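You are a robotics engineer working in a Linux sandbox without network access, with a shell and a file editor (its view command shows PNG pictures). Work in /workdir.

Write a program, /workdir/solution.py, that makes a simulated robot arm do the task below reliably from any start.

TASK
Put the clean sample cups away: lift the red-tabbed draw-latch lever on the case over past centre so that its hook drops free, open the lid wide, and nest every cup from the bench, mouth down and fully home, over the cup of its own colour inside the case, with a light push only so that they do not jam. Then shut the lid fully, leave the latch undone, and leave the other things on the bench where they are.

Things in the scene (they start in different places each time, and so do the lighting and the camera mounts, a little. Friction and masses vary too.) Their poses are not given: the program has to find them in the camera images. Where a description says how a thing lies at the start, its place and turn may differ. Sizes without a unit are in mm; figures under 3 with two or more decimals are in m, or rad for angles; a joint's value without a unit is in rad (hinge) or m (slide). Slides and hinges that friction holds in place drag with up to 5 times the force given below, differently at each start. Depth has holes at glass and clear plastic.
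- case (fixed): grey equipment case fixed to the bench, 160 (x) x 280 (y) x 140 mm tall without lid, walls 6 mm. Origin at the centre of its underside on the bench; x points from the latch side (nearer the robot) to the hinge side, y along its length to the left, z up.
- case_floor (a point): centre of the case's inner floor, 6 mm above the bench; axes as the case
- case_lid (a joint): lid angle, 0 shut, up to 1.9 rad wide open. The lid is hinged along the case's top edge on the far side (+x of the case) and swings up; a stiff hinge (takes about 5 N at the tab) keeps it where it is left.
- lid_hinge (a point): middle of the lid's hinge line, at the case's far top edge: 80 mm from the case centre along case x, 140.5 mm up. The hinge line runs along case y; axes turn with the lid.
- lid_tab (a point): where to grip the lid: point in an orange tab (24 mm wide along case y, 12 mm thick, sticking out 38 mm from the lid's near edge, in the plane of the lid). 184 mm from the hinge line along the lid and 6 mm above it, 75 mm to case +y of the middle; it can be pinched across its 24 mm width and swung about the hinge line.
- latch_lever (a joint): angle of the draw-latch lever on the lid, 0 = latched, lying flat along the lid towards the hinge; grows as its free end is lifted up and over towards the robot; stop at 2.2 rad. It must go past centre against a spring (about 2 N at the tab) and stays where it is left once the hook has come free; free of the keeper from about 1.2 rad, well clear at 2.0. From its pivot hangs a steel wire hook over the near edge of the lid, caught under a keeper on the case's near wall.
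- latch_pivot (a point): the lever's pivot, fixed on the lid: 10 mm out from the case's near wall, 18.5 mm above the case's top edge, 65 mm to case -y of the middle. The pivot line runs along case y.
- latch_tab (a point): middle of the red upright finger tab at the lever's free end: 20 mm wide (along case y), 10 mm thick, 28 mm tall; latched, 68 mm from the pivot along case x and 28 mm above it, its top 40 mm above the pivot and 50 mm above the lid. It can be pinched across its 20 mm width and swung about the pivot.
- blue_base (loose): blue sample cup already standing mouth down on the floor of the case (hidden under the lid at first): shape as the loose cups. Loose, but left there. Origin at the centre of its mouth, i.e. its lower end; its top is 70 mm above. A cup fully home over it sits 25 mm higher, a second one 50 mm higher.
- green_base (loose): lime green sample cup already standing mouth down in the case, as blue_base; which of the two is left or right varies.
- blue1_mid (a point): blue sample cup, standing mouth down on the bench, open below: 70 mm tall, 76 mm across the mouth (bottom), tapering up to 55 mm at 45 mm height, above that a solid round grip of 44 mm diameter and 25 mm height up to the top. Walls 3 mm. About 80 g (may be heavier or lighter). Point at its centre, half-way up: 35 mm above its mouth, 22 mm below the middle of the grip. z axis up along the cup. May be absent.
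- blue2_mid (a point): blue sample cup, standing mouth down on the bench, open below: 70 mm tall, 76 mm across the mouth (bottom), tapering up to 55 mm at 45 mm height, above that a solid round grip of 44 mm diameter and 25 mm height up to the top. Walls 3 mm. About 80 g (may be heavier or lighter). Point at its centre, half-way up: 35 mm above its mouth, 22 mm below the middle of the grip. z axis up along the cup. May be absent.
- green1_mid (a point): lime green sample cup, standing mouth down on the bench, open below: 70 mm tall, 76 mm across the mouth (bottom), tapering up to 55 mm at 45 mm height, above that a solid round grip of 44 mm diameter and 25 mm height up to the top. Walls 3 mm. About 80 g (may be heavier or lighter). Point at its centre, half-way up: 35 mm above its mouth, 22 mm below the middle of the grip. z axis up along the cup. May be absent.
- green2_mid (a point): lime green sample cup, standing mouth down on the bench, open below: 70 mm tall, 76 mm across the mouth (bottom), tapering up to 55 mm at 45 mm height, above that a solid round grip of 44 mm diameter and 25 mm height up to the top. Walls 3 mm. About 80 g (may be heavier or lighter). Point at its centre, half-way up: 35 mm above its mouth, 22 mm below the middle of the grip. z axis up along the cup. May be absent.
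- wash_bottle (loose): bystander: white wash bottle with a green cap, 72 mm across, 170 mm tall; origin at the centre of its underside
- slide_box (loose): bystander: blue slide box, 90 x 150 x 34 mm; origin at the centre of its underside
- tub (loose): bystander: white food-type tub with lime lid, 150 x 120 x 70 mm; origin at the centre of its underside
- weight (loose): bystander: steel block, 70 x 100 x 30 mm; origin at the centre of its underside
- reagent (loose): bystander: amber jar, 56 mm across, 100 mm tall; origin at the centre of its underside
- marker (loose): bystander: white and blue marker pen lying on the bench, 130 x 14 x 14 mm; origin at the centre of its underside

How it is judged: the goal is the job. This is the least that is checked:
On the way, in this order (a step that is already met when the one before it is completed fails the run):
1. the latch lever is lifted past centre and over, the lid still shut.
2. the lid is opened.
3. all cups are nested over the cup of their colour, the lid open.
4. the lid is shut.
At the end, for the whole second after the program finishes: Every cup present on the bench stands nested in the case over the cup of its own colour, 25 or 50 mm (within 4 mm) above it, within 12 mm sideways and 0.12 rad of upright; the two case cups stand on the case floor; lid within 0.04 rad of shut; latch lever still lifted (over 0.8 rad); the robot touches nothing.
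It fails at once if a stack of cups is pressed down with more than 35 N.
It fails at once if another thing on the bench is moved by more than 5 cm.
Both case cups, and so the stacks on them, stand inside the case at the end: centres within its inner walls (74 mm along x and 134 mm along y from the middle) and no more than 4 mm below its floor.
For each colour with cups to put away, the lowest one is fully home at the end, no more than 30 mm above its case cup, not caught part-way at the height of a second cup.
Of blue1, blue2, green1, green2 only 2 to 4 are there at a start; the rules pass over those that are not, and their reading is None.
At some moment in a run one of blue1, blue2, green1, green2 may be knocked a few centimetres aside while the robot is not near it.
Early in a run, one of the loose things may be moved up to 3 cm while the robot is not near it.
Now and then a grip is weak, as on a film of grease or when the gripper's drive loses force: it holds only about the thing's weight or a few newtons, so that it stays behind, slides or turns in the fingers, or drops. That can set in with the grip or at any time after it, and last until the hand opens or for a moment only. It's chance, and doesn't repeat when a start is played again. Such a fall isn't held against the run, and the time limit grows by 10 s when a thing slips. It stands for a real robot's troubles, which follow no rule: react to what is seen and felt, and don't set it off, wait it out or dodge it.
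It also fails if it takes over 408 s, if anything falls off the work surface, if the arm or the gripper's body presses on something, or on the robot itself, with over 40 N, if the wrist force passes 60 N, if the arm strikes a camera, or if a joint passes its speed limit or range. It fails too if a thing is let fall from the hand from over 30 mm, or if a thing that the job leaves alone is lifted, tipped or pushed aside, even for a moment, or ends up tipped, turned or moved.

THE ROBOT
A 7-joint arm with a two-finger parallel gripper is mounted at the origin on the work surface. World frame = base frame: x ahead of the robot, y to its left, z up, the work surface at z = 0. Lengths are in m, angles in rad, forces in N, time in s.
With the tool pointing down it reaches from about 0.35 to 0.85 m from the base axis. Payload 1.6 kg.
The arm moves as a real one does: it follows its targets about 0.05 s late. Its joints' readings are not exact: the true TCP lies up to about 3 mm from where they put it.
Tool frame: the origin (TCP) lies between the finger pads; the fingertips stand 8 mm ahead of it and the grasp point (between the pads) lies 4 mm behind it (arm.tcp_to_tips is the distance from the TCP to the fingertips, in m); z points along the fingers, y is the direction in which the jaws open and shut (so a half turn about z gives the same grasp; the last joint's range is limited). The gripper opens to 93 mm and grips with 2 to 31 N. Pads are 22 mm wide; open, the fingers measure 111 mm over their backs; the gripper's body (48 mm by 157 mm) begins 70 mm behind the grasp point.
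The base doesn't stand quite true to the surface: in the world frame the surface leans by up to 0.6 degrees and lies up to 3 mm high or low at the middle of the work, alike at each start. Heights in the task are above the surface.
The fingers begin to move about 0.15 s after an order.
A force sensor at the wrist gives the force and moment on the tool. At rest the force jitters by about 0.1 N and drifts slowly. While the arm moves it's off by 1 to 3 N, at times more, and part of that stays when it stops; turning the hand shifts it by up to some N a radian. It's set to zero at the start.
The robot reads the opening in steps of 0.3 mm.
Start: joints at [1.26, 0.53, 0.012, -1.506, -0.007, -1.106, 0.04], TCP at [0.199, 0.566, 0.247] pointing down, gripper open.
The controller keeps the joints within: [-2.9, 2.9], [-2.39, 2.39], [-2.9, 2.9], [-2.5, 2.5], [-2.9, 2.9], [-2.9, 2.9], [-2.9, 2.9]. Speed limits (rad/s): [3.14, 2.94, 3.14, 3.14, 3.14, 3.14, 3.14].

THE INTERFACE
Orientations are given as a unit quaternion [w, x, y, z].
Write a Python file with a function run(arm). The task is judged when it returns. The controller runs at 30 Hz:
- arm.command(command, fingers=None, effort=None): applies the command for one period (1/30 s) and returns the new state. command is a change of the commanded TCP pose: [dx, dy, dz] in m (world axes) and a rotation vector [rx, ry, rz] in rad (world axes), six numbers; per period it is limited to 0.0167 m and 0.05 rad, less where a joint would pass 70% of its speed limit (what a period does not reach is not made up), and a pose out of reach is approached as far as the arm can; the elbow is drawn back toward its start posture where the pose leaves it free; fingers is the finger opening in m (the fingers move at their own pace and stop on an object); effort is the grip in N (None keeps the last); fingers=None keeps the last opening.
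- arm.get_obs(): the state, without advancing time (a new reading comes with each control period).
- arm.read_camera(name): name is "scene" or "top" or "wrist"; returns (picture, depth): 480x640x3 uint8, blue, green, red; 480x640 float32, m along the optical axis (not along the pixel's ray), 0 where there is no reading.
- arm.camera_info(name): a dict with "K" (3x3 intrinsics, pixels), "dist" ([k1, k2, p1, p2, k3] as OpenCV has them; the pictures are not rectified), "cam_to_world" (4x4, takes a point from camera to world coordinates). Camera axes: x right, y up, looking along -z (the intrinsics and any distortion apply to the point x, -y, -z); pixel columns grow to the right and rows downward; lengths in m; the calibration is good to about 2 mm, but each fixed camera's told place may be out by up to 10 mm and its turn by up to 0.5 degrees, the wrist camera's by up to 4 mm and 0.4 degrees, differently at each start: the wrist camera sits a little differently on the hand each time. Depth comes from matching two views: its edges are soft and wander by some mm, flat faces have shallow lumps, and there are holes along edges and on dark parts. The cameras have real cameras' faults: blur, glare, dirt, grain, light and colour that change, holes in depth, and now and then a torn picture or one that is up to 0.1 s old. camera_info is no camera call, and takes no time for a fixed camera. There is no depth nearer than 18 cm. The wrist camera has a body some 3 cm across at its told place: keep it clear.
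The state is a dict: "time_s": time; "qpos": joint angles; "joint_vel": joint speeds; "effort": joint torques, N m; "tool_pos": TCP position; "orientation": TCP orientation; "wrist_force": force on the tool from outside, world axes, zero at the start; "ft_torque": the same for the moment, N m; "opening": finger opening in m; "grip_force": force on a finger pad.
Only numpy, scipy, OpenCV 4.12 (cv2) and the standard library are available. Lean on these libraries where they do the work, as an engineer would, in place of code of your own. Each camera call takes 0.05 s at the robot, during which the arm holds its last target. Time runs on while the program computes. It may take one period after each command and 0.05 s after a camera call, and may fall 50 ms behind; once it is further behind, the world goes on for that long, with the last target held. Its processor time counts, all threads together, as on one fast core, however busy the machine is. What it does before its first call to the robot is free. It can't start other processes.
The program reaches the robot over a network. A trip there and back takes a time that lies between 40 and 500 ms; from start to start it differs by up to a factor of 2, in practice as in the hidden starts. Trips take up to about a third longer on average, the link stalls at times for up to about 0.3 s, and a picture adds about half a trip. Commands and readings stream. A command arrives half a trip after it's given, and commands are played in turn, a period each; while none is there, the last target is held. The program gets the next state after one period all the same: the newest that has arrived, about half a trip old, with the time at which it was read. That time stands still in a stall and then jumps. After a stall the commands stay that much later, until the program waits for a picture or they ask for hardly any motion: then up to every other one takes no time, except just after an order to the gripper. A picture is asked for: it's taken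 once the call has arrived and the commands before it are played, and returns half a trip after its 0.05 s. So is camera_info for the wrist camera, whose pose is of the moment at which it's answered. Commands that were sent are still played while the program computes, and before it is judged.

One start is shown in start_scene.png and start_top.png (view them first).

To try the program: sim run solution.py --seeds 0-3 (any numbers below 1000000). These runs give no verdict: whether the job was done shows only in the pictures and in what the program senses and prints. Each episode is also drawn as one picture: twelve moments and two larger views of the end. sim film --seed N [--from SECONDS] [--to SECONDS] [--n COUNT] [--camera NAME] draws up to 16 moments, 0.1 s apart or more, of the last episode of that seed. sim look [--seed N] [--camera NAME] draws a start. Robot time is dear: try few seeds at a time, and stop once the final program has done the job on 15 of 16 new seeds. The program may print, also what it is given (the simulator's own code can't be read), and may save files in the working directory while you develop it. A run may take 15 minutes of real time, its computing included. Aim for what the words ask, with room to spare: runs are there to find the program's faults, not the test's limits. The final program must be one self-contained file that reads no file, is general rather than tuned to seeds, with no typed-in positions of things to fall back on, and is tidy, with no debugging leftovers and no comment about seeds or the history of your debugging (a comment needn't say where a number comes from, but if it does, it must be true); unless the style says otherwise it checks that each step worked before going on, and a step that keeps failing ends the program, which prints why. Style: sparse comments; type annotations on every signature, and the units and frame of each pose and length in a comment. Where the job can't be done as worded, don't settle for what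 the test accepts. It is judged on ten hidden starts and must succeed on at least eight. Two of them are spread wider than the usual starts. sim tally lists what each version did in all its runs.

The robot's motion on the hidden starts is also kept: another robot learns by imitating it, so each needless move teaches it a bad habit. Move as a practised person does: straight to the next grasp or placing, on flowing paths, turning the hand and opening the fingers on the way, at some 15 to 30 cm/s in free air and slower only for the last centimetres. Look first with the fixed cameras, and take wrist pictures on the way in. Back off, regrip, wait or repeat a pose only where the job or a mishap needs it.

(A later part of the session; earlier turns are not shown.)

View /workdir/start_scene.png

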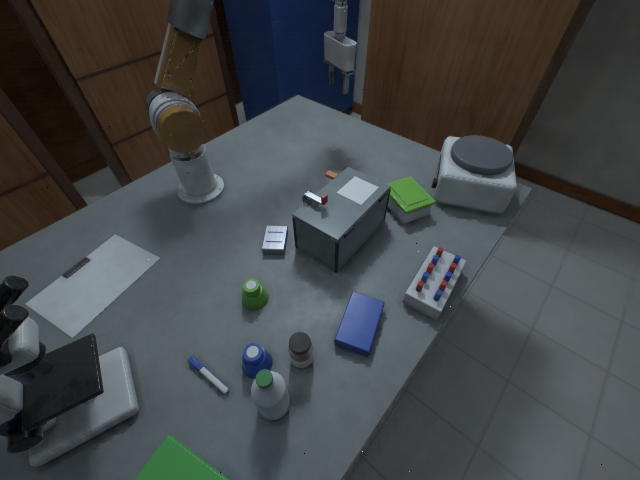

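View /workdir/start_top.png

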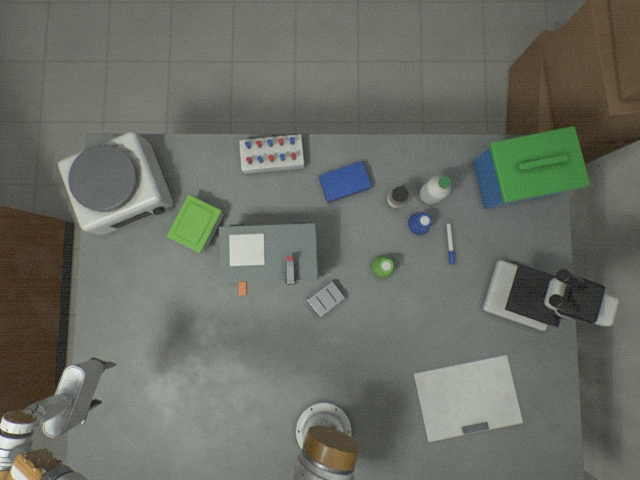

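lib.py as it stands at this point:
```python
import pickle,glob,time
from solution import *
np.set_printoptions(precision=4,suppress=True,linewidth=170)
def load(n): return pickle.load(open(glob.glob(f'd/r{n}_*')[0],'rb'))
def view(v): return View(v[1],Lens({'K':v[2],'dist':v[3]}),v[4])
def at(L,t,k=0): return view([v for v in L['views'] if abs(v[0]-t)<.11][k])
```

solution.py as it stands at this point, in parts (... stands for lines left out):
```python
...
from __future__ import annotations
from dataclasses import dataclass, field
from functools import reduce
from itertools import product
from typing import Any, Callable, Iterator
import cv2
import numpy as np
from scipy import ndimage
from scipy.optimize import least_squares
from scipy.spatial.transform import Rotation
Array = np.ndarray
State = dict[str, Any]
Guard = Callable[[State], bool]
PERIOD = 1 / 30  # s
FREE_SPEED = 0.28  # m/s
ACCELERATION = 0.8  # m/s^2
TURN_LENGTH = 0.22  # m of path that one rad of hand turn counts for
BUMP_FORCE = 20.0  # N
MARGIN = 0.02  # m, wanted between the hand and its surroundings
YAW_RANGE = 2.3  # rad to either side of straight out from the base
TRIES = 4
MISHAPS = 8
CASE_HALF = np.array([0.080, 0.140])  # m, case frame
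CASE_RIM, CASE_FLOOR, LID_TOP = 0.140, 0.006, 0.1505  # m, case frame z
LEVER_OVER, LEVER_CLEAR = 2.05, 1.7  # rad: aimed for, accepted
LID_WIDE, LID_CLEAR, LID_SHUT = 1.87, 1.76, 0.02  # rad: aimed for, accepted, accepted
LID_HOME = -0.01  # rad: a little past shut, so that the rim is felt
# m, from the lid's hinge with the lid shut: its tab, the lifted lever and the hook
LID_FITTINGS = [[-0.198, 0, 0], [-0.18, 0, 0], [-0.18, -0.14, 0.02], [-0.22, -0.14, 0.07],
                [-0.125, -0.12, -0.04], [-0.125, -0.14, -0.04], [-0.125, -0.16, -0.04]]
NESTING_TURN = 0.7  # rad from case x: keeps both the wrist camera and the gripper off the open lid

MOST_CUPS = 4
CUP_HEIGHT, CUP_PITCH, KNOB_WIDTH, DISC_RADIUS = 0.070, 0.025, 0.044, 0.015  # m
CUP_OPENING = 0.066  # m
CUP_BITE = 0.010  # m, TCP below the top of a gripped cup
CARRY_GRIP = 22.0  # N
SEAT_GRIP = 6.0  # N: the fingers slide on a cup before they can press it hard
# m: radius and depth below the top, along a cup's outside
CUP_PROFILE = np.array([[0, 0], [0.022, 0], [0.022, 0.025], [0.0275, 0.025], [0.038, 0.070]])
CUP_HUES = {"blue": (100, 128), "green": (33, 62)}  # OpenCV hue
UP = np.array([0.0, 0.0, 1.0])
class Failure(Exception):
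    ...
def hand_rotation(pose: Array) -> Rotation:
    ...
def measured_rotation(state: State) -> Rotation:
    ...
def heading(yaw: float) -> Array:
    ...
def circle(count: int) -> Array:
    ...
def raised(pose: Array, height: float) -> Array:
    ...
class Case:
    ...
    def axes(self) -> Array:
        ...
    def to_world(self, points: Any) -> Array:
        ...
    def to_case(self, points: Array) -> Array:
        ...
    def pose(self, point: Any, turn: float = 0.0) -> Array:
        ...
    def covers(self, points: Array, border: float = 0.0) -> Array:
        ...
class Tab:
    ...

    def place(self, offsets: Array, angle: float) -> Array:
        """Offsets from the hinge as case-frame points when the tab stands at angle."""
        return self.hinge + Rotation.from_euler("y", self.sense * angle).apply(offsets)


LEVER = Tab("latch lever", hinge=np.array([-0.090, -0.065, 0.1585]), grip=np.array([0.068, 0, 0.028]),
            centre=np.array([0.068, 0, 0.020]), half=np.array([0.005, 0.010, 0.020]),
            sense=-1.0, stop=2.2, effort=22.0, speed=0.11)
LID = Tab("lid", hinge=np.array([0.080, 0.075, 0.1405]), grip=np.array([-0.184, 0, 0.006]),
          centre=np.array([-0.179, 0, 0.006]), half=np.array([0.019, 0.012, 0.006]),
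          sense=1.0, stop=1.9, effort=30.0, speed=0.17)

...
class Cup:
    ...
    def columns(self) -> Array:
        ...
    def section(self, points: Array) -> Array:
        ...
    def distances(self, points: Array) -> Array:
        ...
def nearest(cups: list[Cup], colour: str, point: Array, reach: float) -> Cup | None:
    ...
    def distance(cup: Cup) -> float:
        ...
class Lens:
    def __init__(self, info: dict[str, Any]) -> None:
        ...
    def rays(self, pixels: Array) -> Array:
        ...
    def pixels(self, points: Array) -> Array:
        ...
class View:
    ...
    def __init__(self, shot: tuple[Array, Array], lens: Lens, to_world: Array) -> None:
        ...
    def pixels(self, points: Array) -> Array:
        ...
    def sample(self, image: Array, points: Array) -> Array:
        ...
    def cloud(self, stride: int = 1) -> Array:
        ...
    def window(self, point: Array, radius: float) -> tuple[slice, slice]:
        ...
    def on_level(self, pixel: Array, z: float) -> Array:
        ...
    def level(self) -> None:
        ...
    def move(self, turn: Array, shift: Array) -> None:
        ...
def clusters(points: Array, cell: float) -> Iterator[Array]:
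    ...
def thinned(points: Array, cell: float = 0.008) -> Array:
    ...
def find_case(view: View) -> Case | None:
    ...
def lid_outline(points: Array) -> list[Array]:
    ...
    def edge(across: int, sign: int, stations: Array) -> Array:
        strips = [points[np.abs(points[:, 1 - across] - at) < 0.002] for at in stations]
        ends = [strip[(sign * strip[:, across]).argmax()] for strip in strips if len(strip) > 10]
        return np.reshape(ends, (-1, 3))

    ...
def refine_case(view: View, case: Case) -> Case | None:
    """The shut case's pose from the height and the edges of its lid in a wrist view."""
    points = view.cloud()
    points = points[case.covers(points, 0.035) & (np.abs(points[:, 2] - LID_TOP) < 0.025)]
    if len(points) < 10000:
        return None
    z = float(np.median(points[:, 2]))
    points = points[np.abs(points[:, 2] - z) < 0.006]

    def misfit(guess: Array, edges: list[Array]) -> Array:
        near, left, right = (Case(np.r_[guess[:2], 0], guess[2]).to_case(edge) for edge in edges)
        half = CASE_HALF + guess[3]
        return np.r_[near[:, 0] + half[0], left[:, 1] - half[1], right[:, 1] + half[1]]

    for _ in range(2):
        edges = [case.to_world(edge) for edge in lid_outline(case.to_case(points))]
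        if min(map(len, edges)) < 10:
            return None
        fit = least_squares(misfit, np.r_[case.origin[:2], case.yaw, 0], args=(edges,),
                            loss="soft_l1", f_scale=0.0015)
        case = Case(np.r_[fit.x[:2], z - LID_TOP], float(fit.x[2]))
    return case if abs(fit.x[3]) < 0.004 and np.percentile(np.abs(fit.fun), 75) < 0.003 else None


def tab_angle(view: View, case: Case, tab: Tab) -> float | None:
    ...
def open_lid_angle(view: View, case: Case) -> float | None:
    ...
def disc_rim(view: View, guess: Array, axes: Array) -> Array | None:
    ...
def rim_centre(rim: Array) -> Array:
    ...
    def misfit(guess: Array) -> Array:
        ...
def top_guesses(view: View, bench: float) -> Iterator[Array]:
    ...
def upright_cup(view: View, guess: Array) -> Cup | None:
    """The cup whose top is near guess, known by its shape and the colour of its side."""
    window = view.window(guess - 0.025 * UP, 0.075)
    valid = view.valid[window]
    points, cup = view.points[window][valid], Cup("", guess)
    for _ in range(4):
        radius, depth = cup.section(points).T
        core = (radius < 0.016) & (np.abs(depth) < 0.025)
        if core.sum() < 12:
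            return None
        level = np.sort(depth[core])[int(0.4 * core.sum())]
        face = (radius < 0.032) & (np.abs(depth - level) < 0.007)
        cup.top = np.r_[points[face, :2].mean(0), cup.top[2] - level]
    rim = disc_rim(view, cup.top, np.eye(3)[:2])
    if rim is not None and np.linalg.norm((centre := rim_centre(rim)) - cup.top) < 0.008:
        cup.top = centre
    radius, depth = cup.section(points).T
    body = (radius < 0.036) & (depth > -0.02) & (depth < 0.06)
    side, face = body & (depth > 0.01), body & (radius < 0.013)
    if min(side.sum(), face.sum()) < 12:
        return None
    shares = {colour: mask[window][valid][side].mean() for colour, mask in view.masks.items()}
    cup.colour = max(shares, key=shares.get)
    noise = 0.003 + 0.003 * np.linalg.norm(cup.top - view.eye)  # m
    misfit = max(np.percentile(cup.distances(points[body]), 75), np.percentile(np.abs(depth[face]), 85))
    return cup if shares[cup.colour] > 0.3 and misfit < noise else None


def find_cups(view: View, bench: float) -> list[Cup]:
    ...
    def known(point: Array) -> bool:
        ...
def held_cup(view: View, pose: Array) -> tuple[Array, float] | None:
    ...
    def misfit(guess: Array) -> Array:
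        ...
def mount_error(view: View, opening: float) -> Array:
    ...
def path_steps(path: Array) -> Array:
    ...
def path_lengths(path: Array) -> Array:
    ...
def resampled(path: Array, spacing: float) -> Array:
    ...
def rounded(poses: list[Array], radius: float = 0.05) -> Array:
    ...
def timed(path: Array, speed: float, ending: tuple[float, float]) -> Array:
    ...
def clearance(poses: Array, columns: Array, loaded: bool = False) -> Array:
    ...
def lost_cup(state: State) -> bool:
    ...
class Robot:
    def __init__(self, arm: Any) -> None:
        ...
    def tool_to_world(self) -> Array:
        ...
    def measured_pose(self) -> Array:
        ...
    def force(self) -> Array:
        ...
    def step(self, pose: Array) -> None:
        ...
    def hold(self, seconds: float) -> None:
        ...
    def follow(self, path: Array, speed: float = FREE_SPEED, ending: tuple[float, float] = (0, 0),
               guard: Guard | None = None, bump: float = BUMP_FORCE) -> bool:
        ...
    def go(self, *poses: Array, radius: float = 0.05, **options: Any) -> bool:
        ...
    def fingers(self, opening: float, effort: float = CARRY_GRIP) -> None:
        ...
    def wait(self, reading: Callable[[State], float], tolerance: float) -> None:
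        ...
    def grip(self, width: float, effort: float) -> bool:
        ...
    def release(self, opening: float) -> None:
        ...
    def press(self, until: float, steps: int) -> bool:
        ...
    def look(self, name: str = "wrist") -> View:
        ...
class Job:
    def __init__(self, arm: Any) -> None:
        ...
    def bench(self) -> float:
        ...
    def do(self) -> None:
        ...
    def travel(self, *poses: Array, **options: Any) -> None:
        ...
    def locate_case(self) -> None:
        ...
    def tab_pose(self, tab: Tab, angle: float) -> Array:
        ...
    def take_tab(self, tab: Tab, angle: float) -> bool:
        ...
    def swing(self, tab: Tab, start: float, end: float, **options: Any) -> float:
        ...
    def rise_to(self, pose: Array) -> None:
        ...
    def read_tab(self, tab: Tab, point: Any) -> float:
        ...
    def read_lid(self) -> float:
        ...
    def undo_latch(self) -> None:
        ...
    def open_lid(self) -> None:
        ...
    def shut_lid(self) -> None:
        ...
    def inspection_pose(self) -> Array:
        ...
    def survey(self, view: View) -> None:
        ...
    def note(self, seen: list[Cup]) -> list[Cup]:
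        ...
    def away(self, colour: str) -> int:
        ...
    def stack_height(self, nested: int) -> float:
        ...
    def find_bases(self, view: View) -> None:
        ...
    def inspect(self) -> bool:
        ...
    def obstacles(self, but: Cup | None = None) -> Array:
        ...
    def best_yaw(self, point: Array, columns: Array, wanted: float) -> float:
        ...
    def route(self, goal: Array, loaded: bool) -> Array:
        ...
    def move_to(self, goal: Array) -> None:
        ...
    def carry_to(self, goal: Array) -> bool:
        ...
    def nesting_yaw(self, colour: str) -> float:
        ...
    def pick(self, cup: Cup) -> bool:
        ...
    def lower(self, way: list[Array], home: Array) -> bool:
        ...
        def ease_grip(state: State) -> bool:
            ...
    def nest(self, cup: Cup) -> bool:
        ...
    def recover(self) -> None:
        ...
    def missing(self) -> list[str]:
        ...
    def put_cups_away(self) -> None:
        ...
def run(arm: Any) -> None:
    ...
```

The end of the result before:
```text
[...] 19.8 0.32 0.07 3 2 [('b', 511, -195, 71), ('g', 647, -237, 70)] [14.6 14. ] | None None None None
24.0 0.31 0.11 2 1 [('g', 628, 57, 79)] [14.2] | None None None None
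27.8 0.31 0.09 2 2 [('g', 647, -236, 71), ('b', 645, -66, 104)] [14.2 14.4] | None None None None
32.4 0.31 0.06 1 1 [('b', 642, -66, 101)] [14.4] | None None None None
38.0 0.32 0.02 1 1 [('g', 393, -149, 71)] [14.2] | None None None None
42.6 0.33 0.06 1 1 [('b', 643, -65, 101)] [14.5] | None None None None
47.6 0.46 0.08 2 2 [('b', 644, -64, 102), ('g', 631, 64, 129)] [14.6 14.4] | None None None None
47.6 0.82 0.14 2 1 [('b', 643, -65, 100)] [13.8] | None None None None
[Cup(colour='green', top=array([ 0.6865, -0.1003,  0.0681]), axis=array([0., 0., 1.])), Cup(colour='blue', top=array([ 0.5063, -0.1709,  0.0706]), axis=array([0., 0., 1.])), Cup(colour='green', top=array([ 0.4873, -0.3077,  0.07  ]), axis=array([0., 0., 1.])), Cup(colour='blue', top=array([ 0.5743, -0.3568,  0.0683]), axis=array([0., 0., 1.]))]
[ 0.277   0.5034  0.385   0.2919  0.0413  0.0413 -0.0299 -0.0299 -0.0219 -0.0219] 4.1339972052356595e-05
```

```bash
cd /workdir; python3 - <<'E'
exec(open('ed.py').read())
rep("0.025, 0.044, 0.015  # m","0.025, 0.044, 0.0143  # m")
rep("centre=np.array([0.068, 0, 0.020]), half=np.array([0.005, 0.010, 0.020])","centre=np.array([0.068, 0, 0.025]), half=np.array([0.005, 0.010, 0.015])")
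span("    points = view.cloud()\n    points = points[case.covers(points, 0.035)","    def misfit(guess: Array, edges",'''    points = view.cloud(3)
    points = points[case.covers(points, -0.025) & (np.abs(points[:, 2] - LID_TOP) < 0.025)]
    if len(points) < 1000:
        return None
    z = float(np.median(points[:, 2]))
    lid = (view.valid & (np.abs(view.points[..., 2] - z) < 0.006)).astype(np.uint8)
    kernel = np.ones((5, 5), np.uint8)
    points = view.points[lid > cv2.erode(cv2.morphologyEx(lid, cv2.MORPH_CLOSE, kernel), kernel)]
    points = points[case.covers(points, 0.04)]

''')
rep("if len(strip) > 10]","if len(strip)]")
save()
E
cat > a.py <<'E'
from lib import *
import solution,inspect
src=inspect.getsource(upright_cup).replace("    return cup if","    print('   ',cup.colour,cup.top,round(shares[cup.colour],2),(np.array([np.percentile(cup.distances(points[body]), 75), np.percentile(np.abs(depth[face]), 85),noise])*1e3).round(1),rim is not None,side.sum(),face.sum())\n    return cup if")
exec(src,solution.__dict__)
for n in range(5):
    L=load(n);top=view(L['views'][1]);top.level();c0=find_case(top)
    v=view(L['views'][2]);t=time.time();c=refine_case(v,c0);print(c,time.time()-t)
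    for v in L['views'][1:]:
        w=view(v)
        if w.eye[2]>.7:w.level();print(v[0],w.eye[2]);find_cups(w,0)
        elif (a:=tab_angle(w,c,LEVER)) is not None:print('lever',v[0],a)
E
OMP_NUM_THREADS=1 python3 a.py
```

```text
Case(origin=array([ 0.5398,  0.1606, -0.002 ]), yaw=-0.1687701399330356) 0.046018123626708984
0.0 1.3310931892124278
    green [ 0.4805 -0.3022  0.0665] 0.9 [3.3 3.9 6.9] True 243 57
    blue [ 0.5044 -0.1689  0.0704] 0.93 [4.3 4.4 6.8] True 255 55
    blue [ 0.5715 -0.3545  0.0728] 0.97 [3.4 3.9 7. ] True 232 60
    green [ 0.6859 -0.1016  0.069 ] 0.91 [5.  5.8 6.9] True 240 52
    green [ 0.7286 -0.5908  0.1683] 0.96 [9.2 3.1 7. ] False 25 61
    blue [0.0519 0.0001 0.0844] 0.0 [16.7 49.8  6.9] False 133 81
    blue [ 0.6905 -0.2718  0.0999] 0.0 [4.  4.7 6.9] False 46 58
    green [ 0.734  -0.3616  0.1663] 0.0 [ 9.9 23.1  6.8] False 260 94
lever 4.3 -0.018
lever 9.7667 2.0300000000000002
16.1833 1.3311029376924919
    green [ 0.4804 -0.3027  0.0645] 0.9 [3.9 4.6 6.9] True 240 58
    blue [ 0.4964 -0.1526  0.0732] 0.9 [4.6 5.8 6.8] True 254 59
    blue [0.5287 0.0981 0.0756] 0.97 [3.9 5.  6.8] True 210 53
    blue [ 0.5717 -0.3551  0.0708] 0.96 [3.8 8.1 7. ] True 248 67
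    green [ 0.6862 -0.1019  0.0672] 0.89 [3.9 4.6 6.9] True 263 53
    green [0.5292 0.2141 0.0606] 0.73 [ 9.7 20.7  6.9] False 183 50
    blue [ 0.5717 -0.3551  0.0708] 0.96 [3.8 8.1 7. ] True 248 67
    green [0.6962 0.4304 0.0584] 0.23 [6.3 8.8 7.1] False 82 33
    green [ 0.7272 -0.6026  0.169 ] 0.75 [8.5 3.6 7. ] False 36 62
    blue [0.459  0.1603 0.0563] 0.0 [13.1 44.7  6.9] False 189 44
    blue [0.5161 0.3003 0.1115] 0.0 [10.9 38.6  6.8] False 89 61
    green [0.5292 0.2149 0.063 ] 0.74 [10.1 22.6  6.9] False 187 52
    blue [ 0.5717 -0.3551  0.0708] 0.96 [3.8 8.1 7. ] True 248 67
    blue [ 0.6886 -0.2776  0.102 ] 0.0 [3.9 4.2 6.9] False 44 57
    green [0.6955 0.4305 0.059 ] 0.24 [6.  8.7 7.1] False 79 33
    blue [ 0.7343 -0.3611  0.1607] 0.0 [ 8.  13.1  6.8] False 280 82
lever 34.175 0.078
lever 56.1083 0.08600000000000001
lever 68.4667 2.0420000000000003
Case(origin=array([0.5707, 0.1661, 0.0019]), yaw=-0.19557087379730898) 0.04850029945373535
0.0 1.3016017749985316
    blue [ 0.4377 -0.0538  0.0697] 0.89 [3.2 3.6 6.7] True 265 63
    green [ 0.4536 -0.2827  0.0685] 0.91 [3.5 4.  6.8] True 258 57
    green [ 0.5666 -0.2535  0.0686] 0.9 [3.7 4.1 6.8] True 257 58
    blue [0.0637 0.011  0.0923] 0.0 [17.8 50.2  6.8] False 106 67
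    blue [ 0.7278 -0.2189  0.1012] 0.0 [3.7 4.1 6.8] False 46 56
    green [ 0.7504 -0.3508  0.1631] 0.0 [8.8 7.8 6.7] False 247 69
lever 4.2667 -0.018
lever 5.2917 -0.03
lever 6.3083 -0.03
lever 7.3167 0.182
Case(origin=array([0.6082, 0.0482, 0.002 ]), yaw=0.17521056443430094) 0.06800341606140137
0.0 1.3208206817275499
    blue [ 0.4168 -0.2343  0.0699] 0.98 [3.2 4.5 6.8] True 243 60
    green [ 0.5213 -0.1722  0.0691] 0.85 [4.3 3.5 6.8] True 279 57
    blue [0.0535 0.0103 0.0897] 0.0 [16.5 49.7  6.9] False 121 72
    blue [ 0.6854 -0.2307  0.0966] 0.0 [4.7 4.5 6.8] False 66 53
    blue [ 0.707 -0.343  0.16 ] 0.0 [ 9.9 25.2  6.8] False 257 89
    blue [ 0.7304 -0.6048  0.1703] 0.0 [8.1 4.1 7. ] False 19 59
    blue [ 0.7431 -0.6576  0.1698] 0.0 [8.5 3.1 7.1] False 18 59
lever 4.8917 -0.03
lever 10.2 2.0380000000000003
Case(origin=array([ 0.6222,  0.1237, -0.0004]), yaw=-0.16999530689290157) 0.05207467079162598
0.0 1.3282320284781308
    blue [ 0.3785 -0.2935  0.0707] 0.91 [4.5 4.1 6.9] True 232 53
    blue [ 0.5416 -0.158   0.0694] 0.89 [3.9 4.  6.8] True 246 53
    green [ 0.6402 -0.3024  0.0685] 0.96 [3.7 3.1 7. ] True 276 54
    green [ 0.7525 -0.6334  0.1736] 0.97 [7.9 3.5 7.1] False 30 65
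    blue [ 0.0757 -0.0051  0.0997] 0.0 [18.3 48.5  6.9] False 77 64
    blue [ 0.716  -0.2327  0.0973] 0.0 [3.8 4.2 6.9] False 23 53
    green [ 0.7545 -0.6431  0.1739] 1.0 [8.  3.4 7.1] False 32 57
    green [ 0.7591 -0.3492  0.1679] 0.0 [10.6 21.3  6.8] False 228 88
lever 4.2667 -0.013999999999999999
lever 9.325 2.0260000000000002
15.6917 1.3282975853656505
    blue [ 0.3785 -0.2936  0.0704] 0.93 [3.5 4.5 6.9] True 256 55
    blue [ 0.5409 -0.1578  0.0709] 0.88 [5.  5.5 6.8] True 240 54
    blue [0.6149 0.0669 0.0745] 0.96 [3.4 4.3 6.8] True 255 58
    green [ 0.64   -0.3023  0.0697] 0.93 [6.8 8.6 7. ] True 244 64
    green [0.6243 0.1714 0.0556] 0.52 [10.6 23.9  6.9] True 197 60
    green [ 0.64   -0.3023  0.0697] 0.93 [6.8 8.6 7. ] True 244 64
    green [ 0.7476 -0.6136  0.1698] 0.72 [8.5 3.7 7.1] False 25 65
    blue [ 0.064  -0.0071  0.1667] 0.0 [12.2 33.7  6.7] False 144 113
    green [0.6232 0.1726 0.0568] 0.54 [11.1 25.2  6.9] True 194 62
    green [ 0.64   -0.3023  0.0697] 0.93 [6.8 8.6 7. ] True 244 64
    blue [0.7036 0.0266 0.1641] 0.0 [13.  34.7  6.6] False 148 73
    blue [ 0.712  -0.2319  0.1016] 0.0 [4.7 4.  6.8] False 44 52
    blue [ 0.7628 -0.3478  0.1656] 0.0 [8.9 7.2 6.8] False 215 69
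49.9333 0.8251101541479275
    blue [0.6104 0.0705 0.1246] 1.0 [ 5.9 11.9  5.8] True 242 86
    blue [ 0.4446 -0.6491  0.1424] 0.25 [9.2 1.7 5.7] False 24 34
    blue [0.6104 0.0705 0.1246] 1.0 [ 5.9 11.9  5.8] True 242 86
    blue [0.6104 0.0705 0.1246] 1.0 [ 5.9 11.9  5.8] True 242 86
    blue [ 0.7111 -0.2376  0.1017] 0.0 [3.  2.4 5.4] False 17 26
Case(origin=array([ 0.6395, -0.0009,  0.0019]), yaw=0.026231166952923397) 0.04341411590576172
0.0 1.3325781847433222
    green [ 0.3969 -0.1739  0.0708] 0.86 [3.4 3.7 6.8] True 244 58
    blue [ 0.5094 -0.2017  0.0711] 0.74 [2.9 4.9 6.8] True 248 57
    green [ 0.6444 -0.2346  0.071 ] 0.85 [3.8 3.5 6.9] True 241 56
    green [ 0.7507 -0.6573  0.1718] 1.0 [8.4 3.1 7.1] False 23 60
    blue [ 0.0605 -0.012   0.091 ] 0.0 [16.4 49.9  6.9] False 102 57
    green [ 0.7511 -0.3592  0.1635] 0.01 [ 9.5 17.7  6.8] False 257 85
    green [ 0.7502 -0.6683  0.1712] 0.95 [8.8 3.3 7.1] False 22 63
    blue [ 0.7452 -0.2025  0.1009] 0.0 [4.3 4.8 6.9] False 34 49
lever 5.0833 -0.018
lever 10.4083 2.0180000000000002
16.9333 1.3326556861451522
    green [ 0.3969 -0.1737  0.0698] 0.88 [4.  4.3 6.8] True 268 58
    blue [ 0.5094 -0.2014  0.0719] 0.76 [4.1 4.  6.8] True 239 56
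    green [ 0.6423 -0.2343  0.0734] 0.85 [4.1 4.4 6.9] True 231 53
    blue [ 0.644  -0.0766  0.076 ] 0.8 [3.4 4.3 6.8] True 249 56
    green [ 0.7501 -0.6599  0.1705] 1.0 [8.4 4.1 7.1] False 17 66
    blue [ 0.5608 -0.0792  0.1185] 0.0 [13.2 18.2  6.7] False 16 26
    blue [ 0.5632 -0.0292  0.0871] 0.0 [12.7 18.1  6.8] False 32 22
    blue [0.6201 0.1249 0.1287] 0.0 [6.3 7.4 6.7] False 12 14
    green [ 0.7538 -0.3581  0.1607] 0.01 [ 9.9 22.6  6.8] False 262 89
    blue [ 0.7457 -0.2008  0.1035] 0.0 [4.2 4.4 6.8] False 43 56
47.65 0.8240500204113668
    blue [ 0.6433 -0.0655  0.1004] 0.99 [2.4 2.3 5.6] True 223 59
    green [0.6343 0.0545 0.1252] 0.99 [7.2 4.  5.8] True 158 61
    blue [ 0.4298 -0.6804  0.1626] 0.14 [10.7 23.6  5.7] False 226 95
    green [0.5772 0.121  0.0934] 0.24 [13.2 32.   6. ] False 150 86
    green [0.6372 0.1307 0.1162] 0.91 [14.7 44.7  5.9] False 169 126
    green [0.6343 0.0545 0.1252] 0.99 [7.2 4.  5.8] True 158 61
    green [0.6343 0.0545 0.1252] 0.99 [7.2 4.  5.8] True 158 61
    green [ 0.7601 -0.3523  0.1675] 0.02 [11.  25.1  5.1] False 128 50
    blue [ 0.7533 -0.2011  0.0995] 0.0 [3.1 1.5 5.4] False 22 22
```

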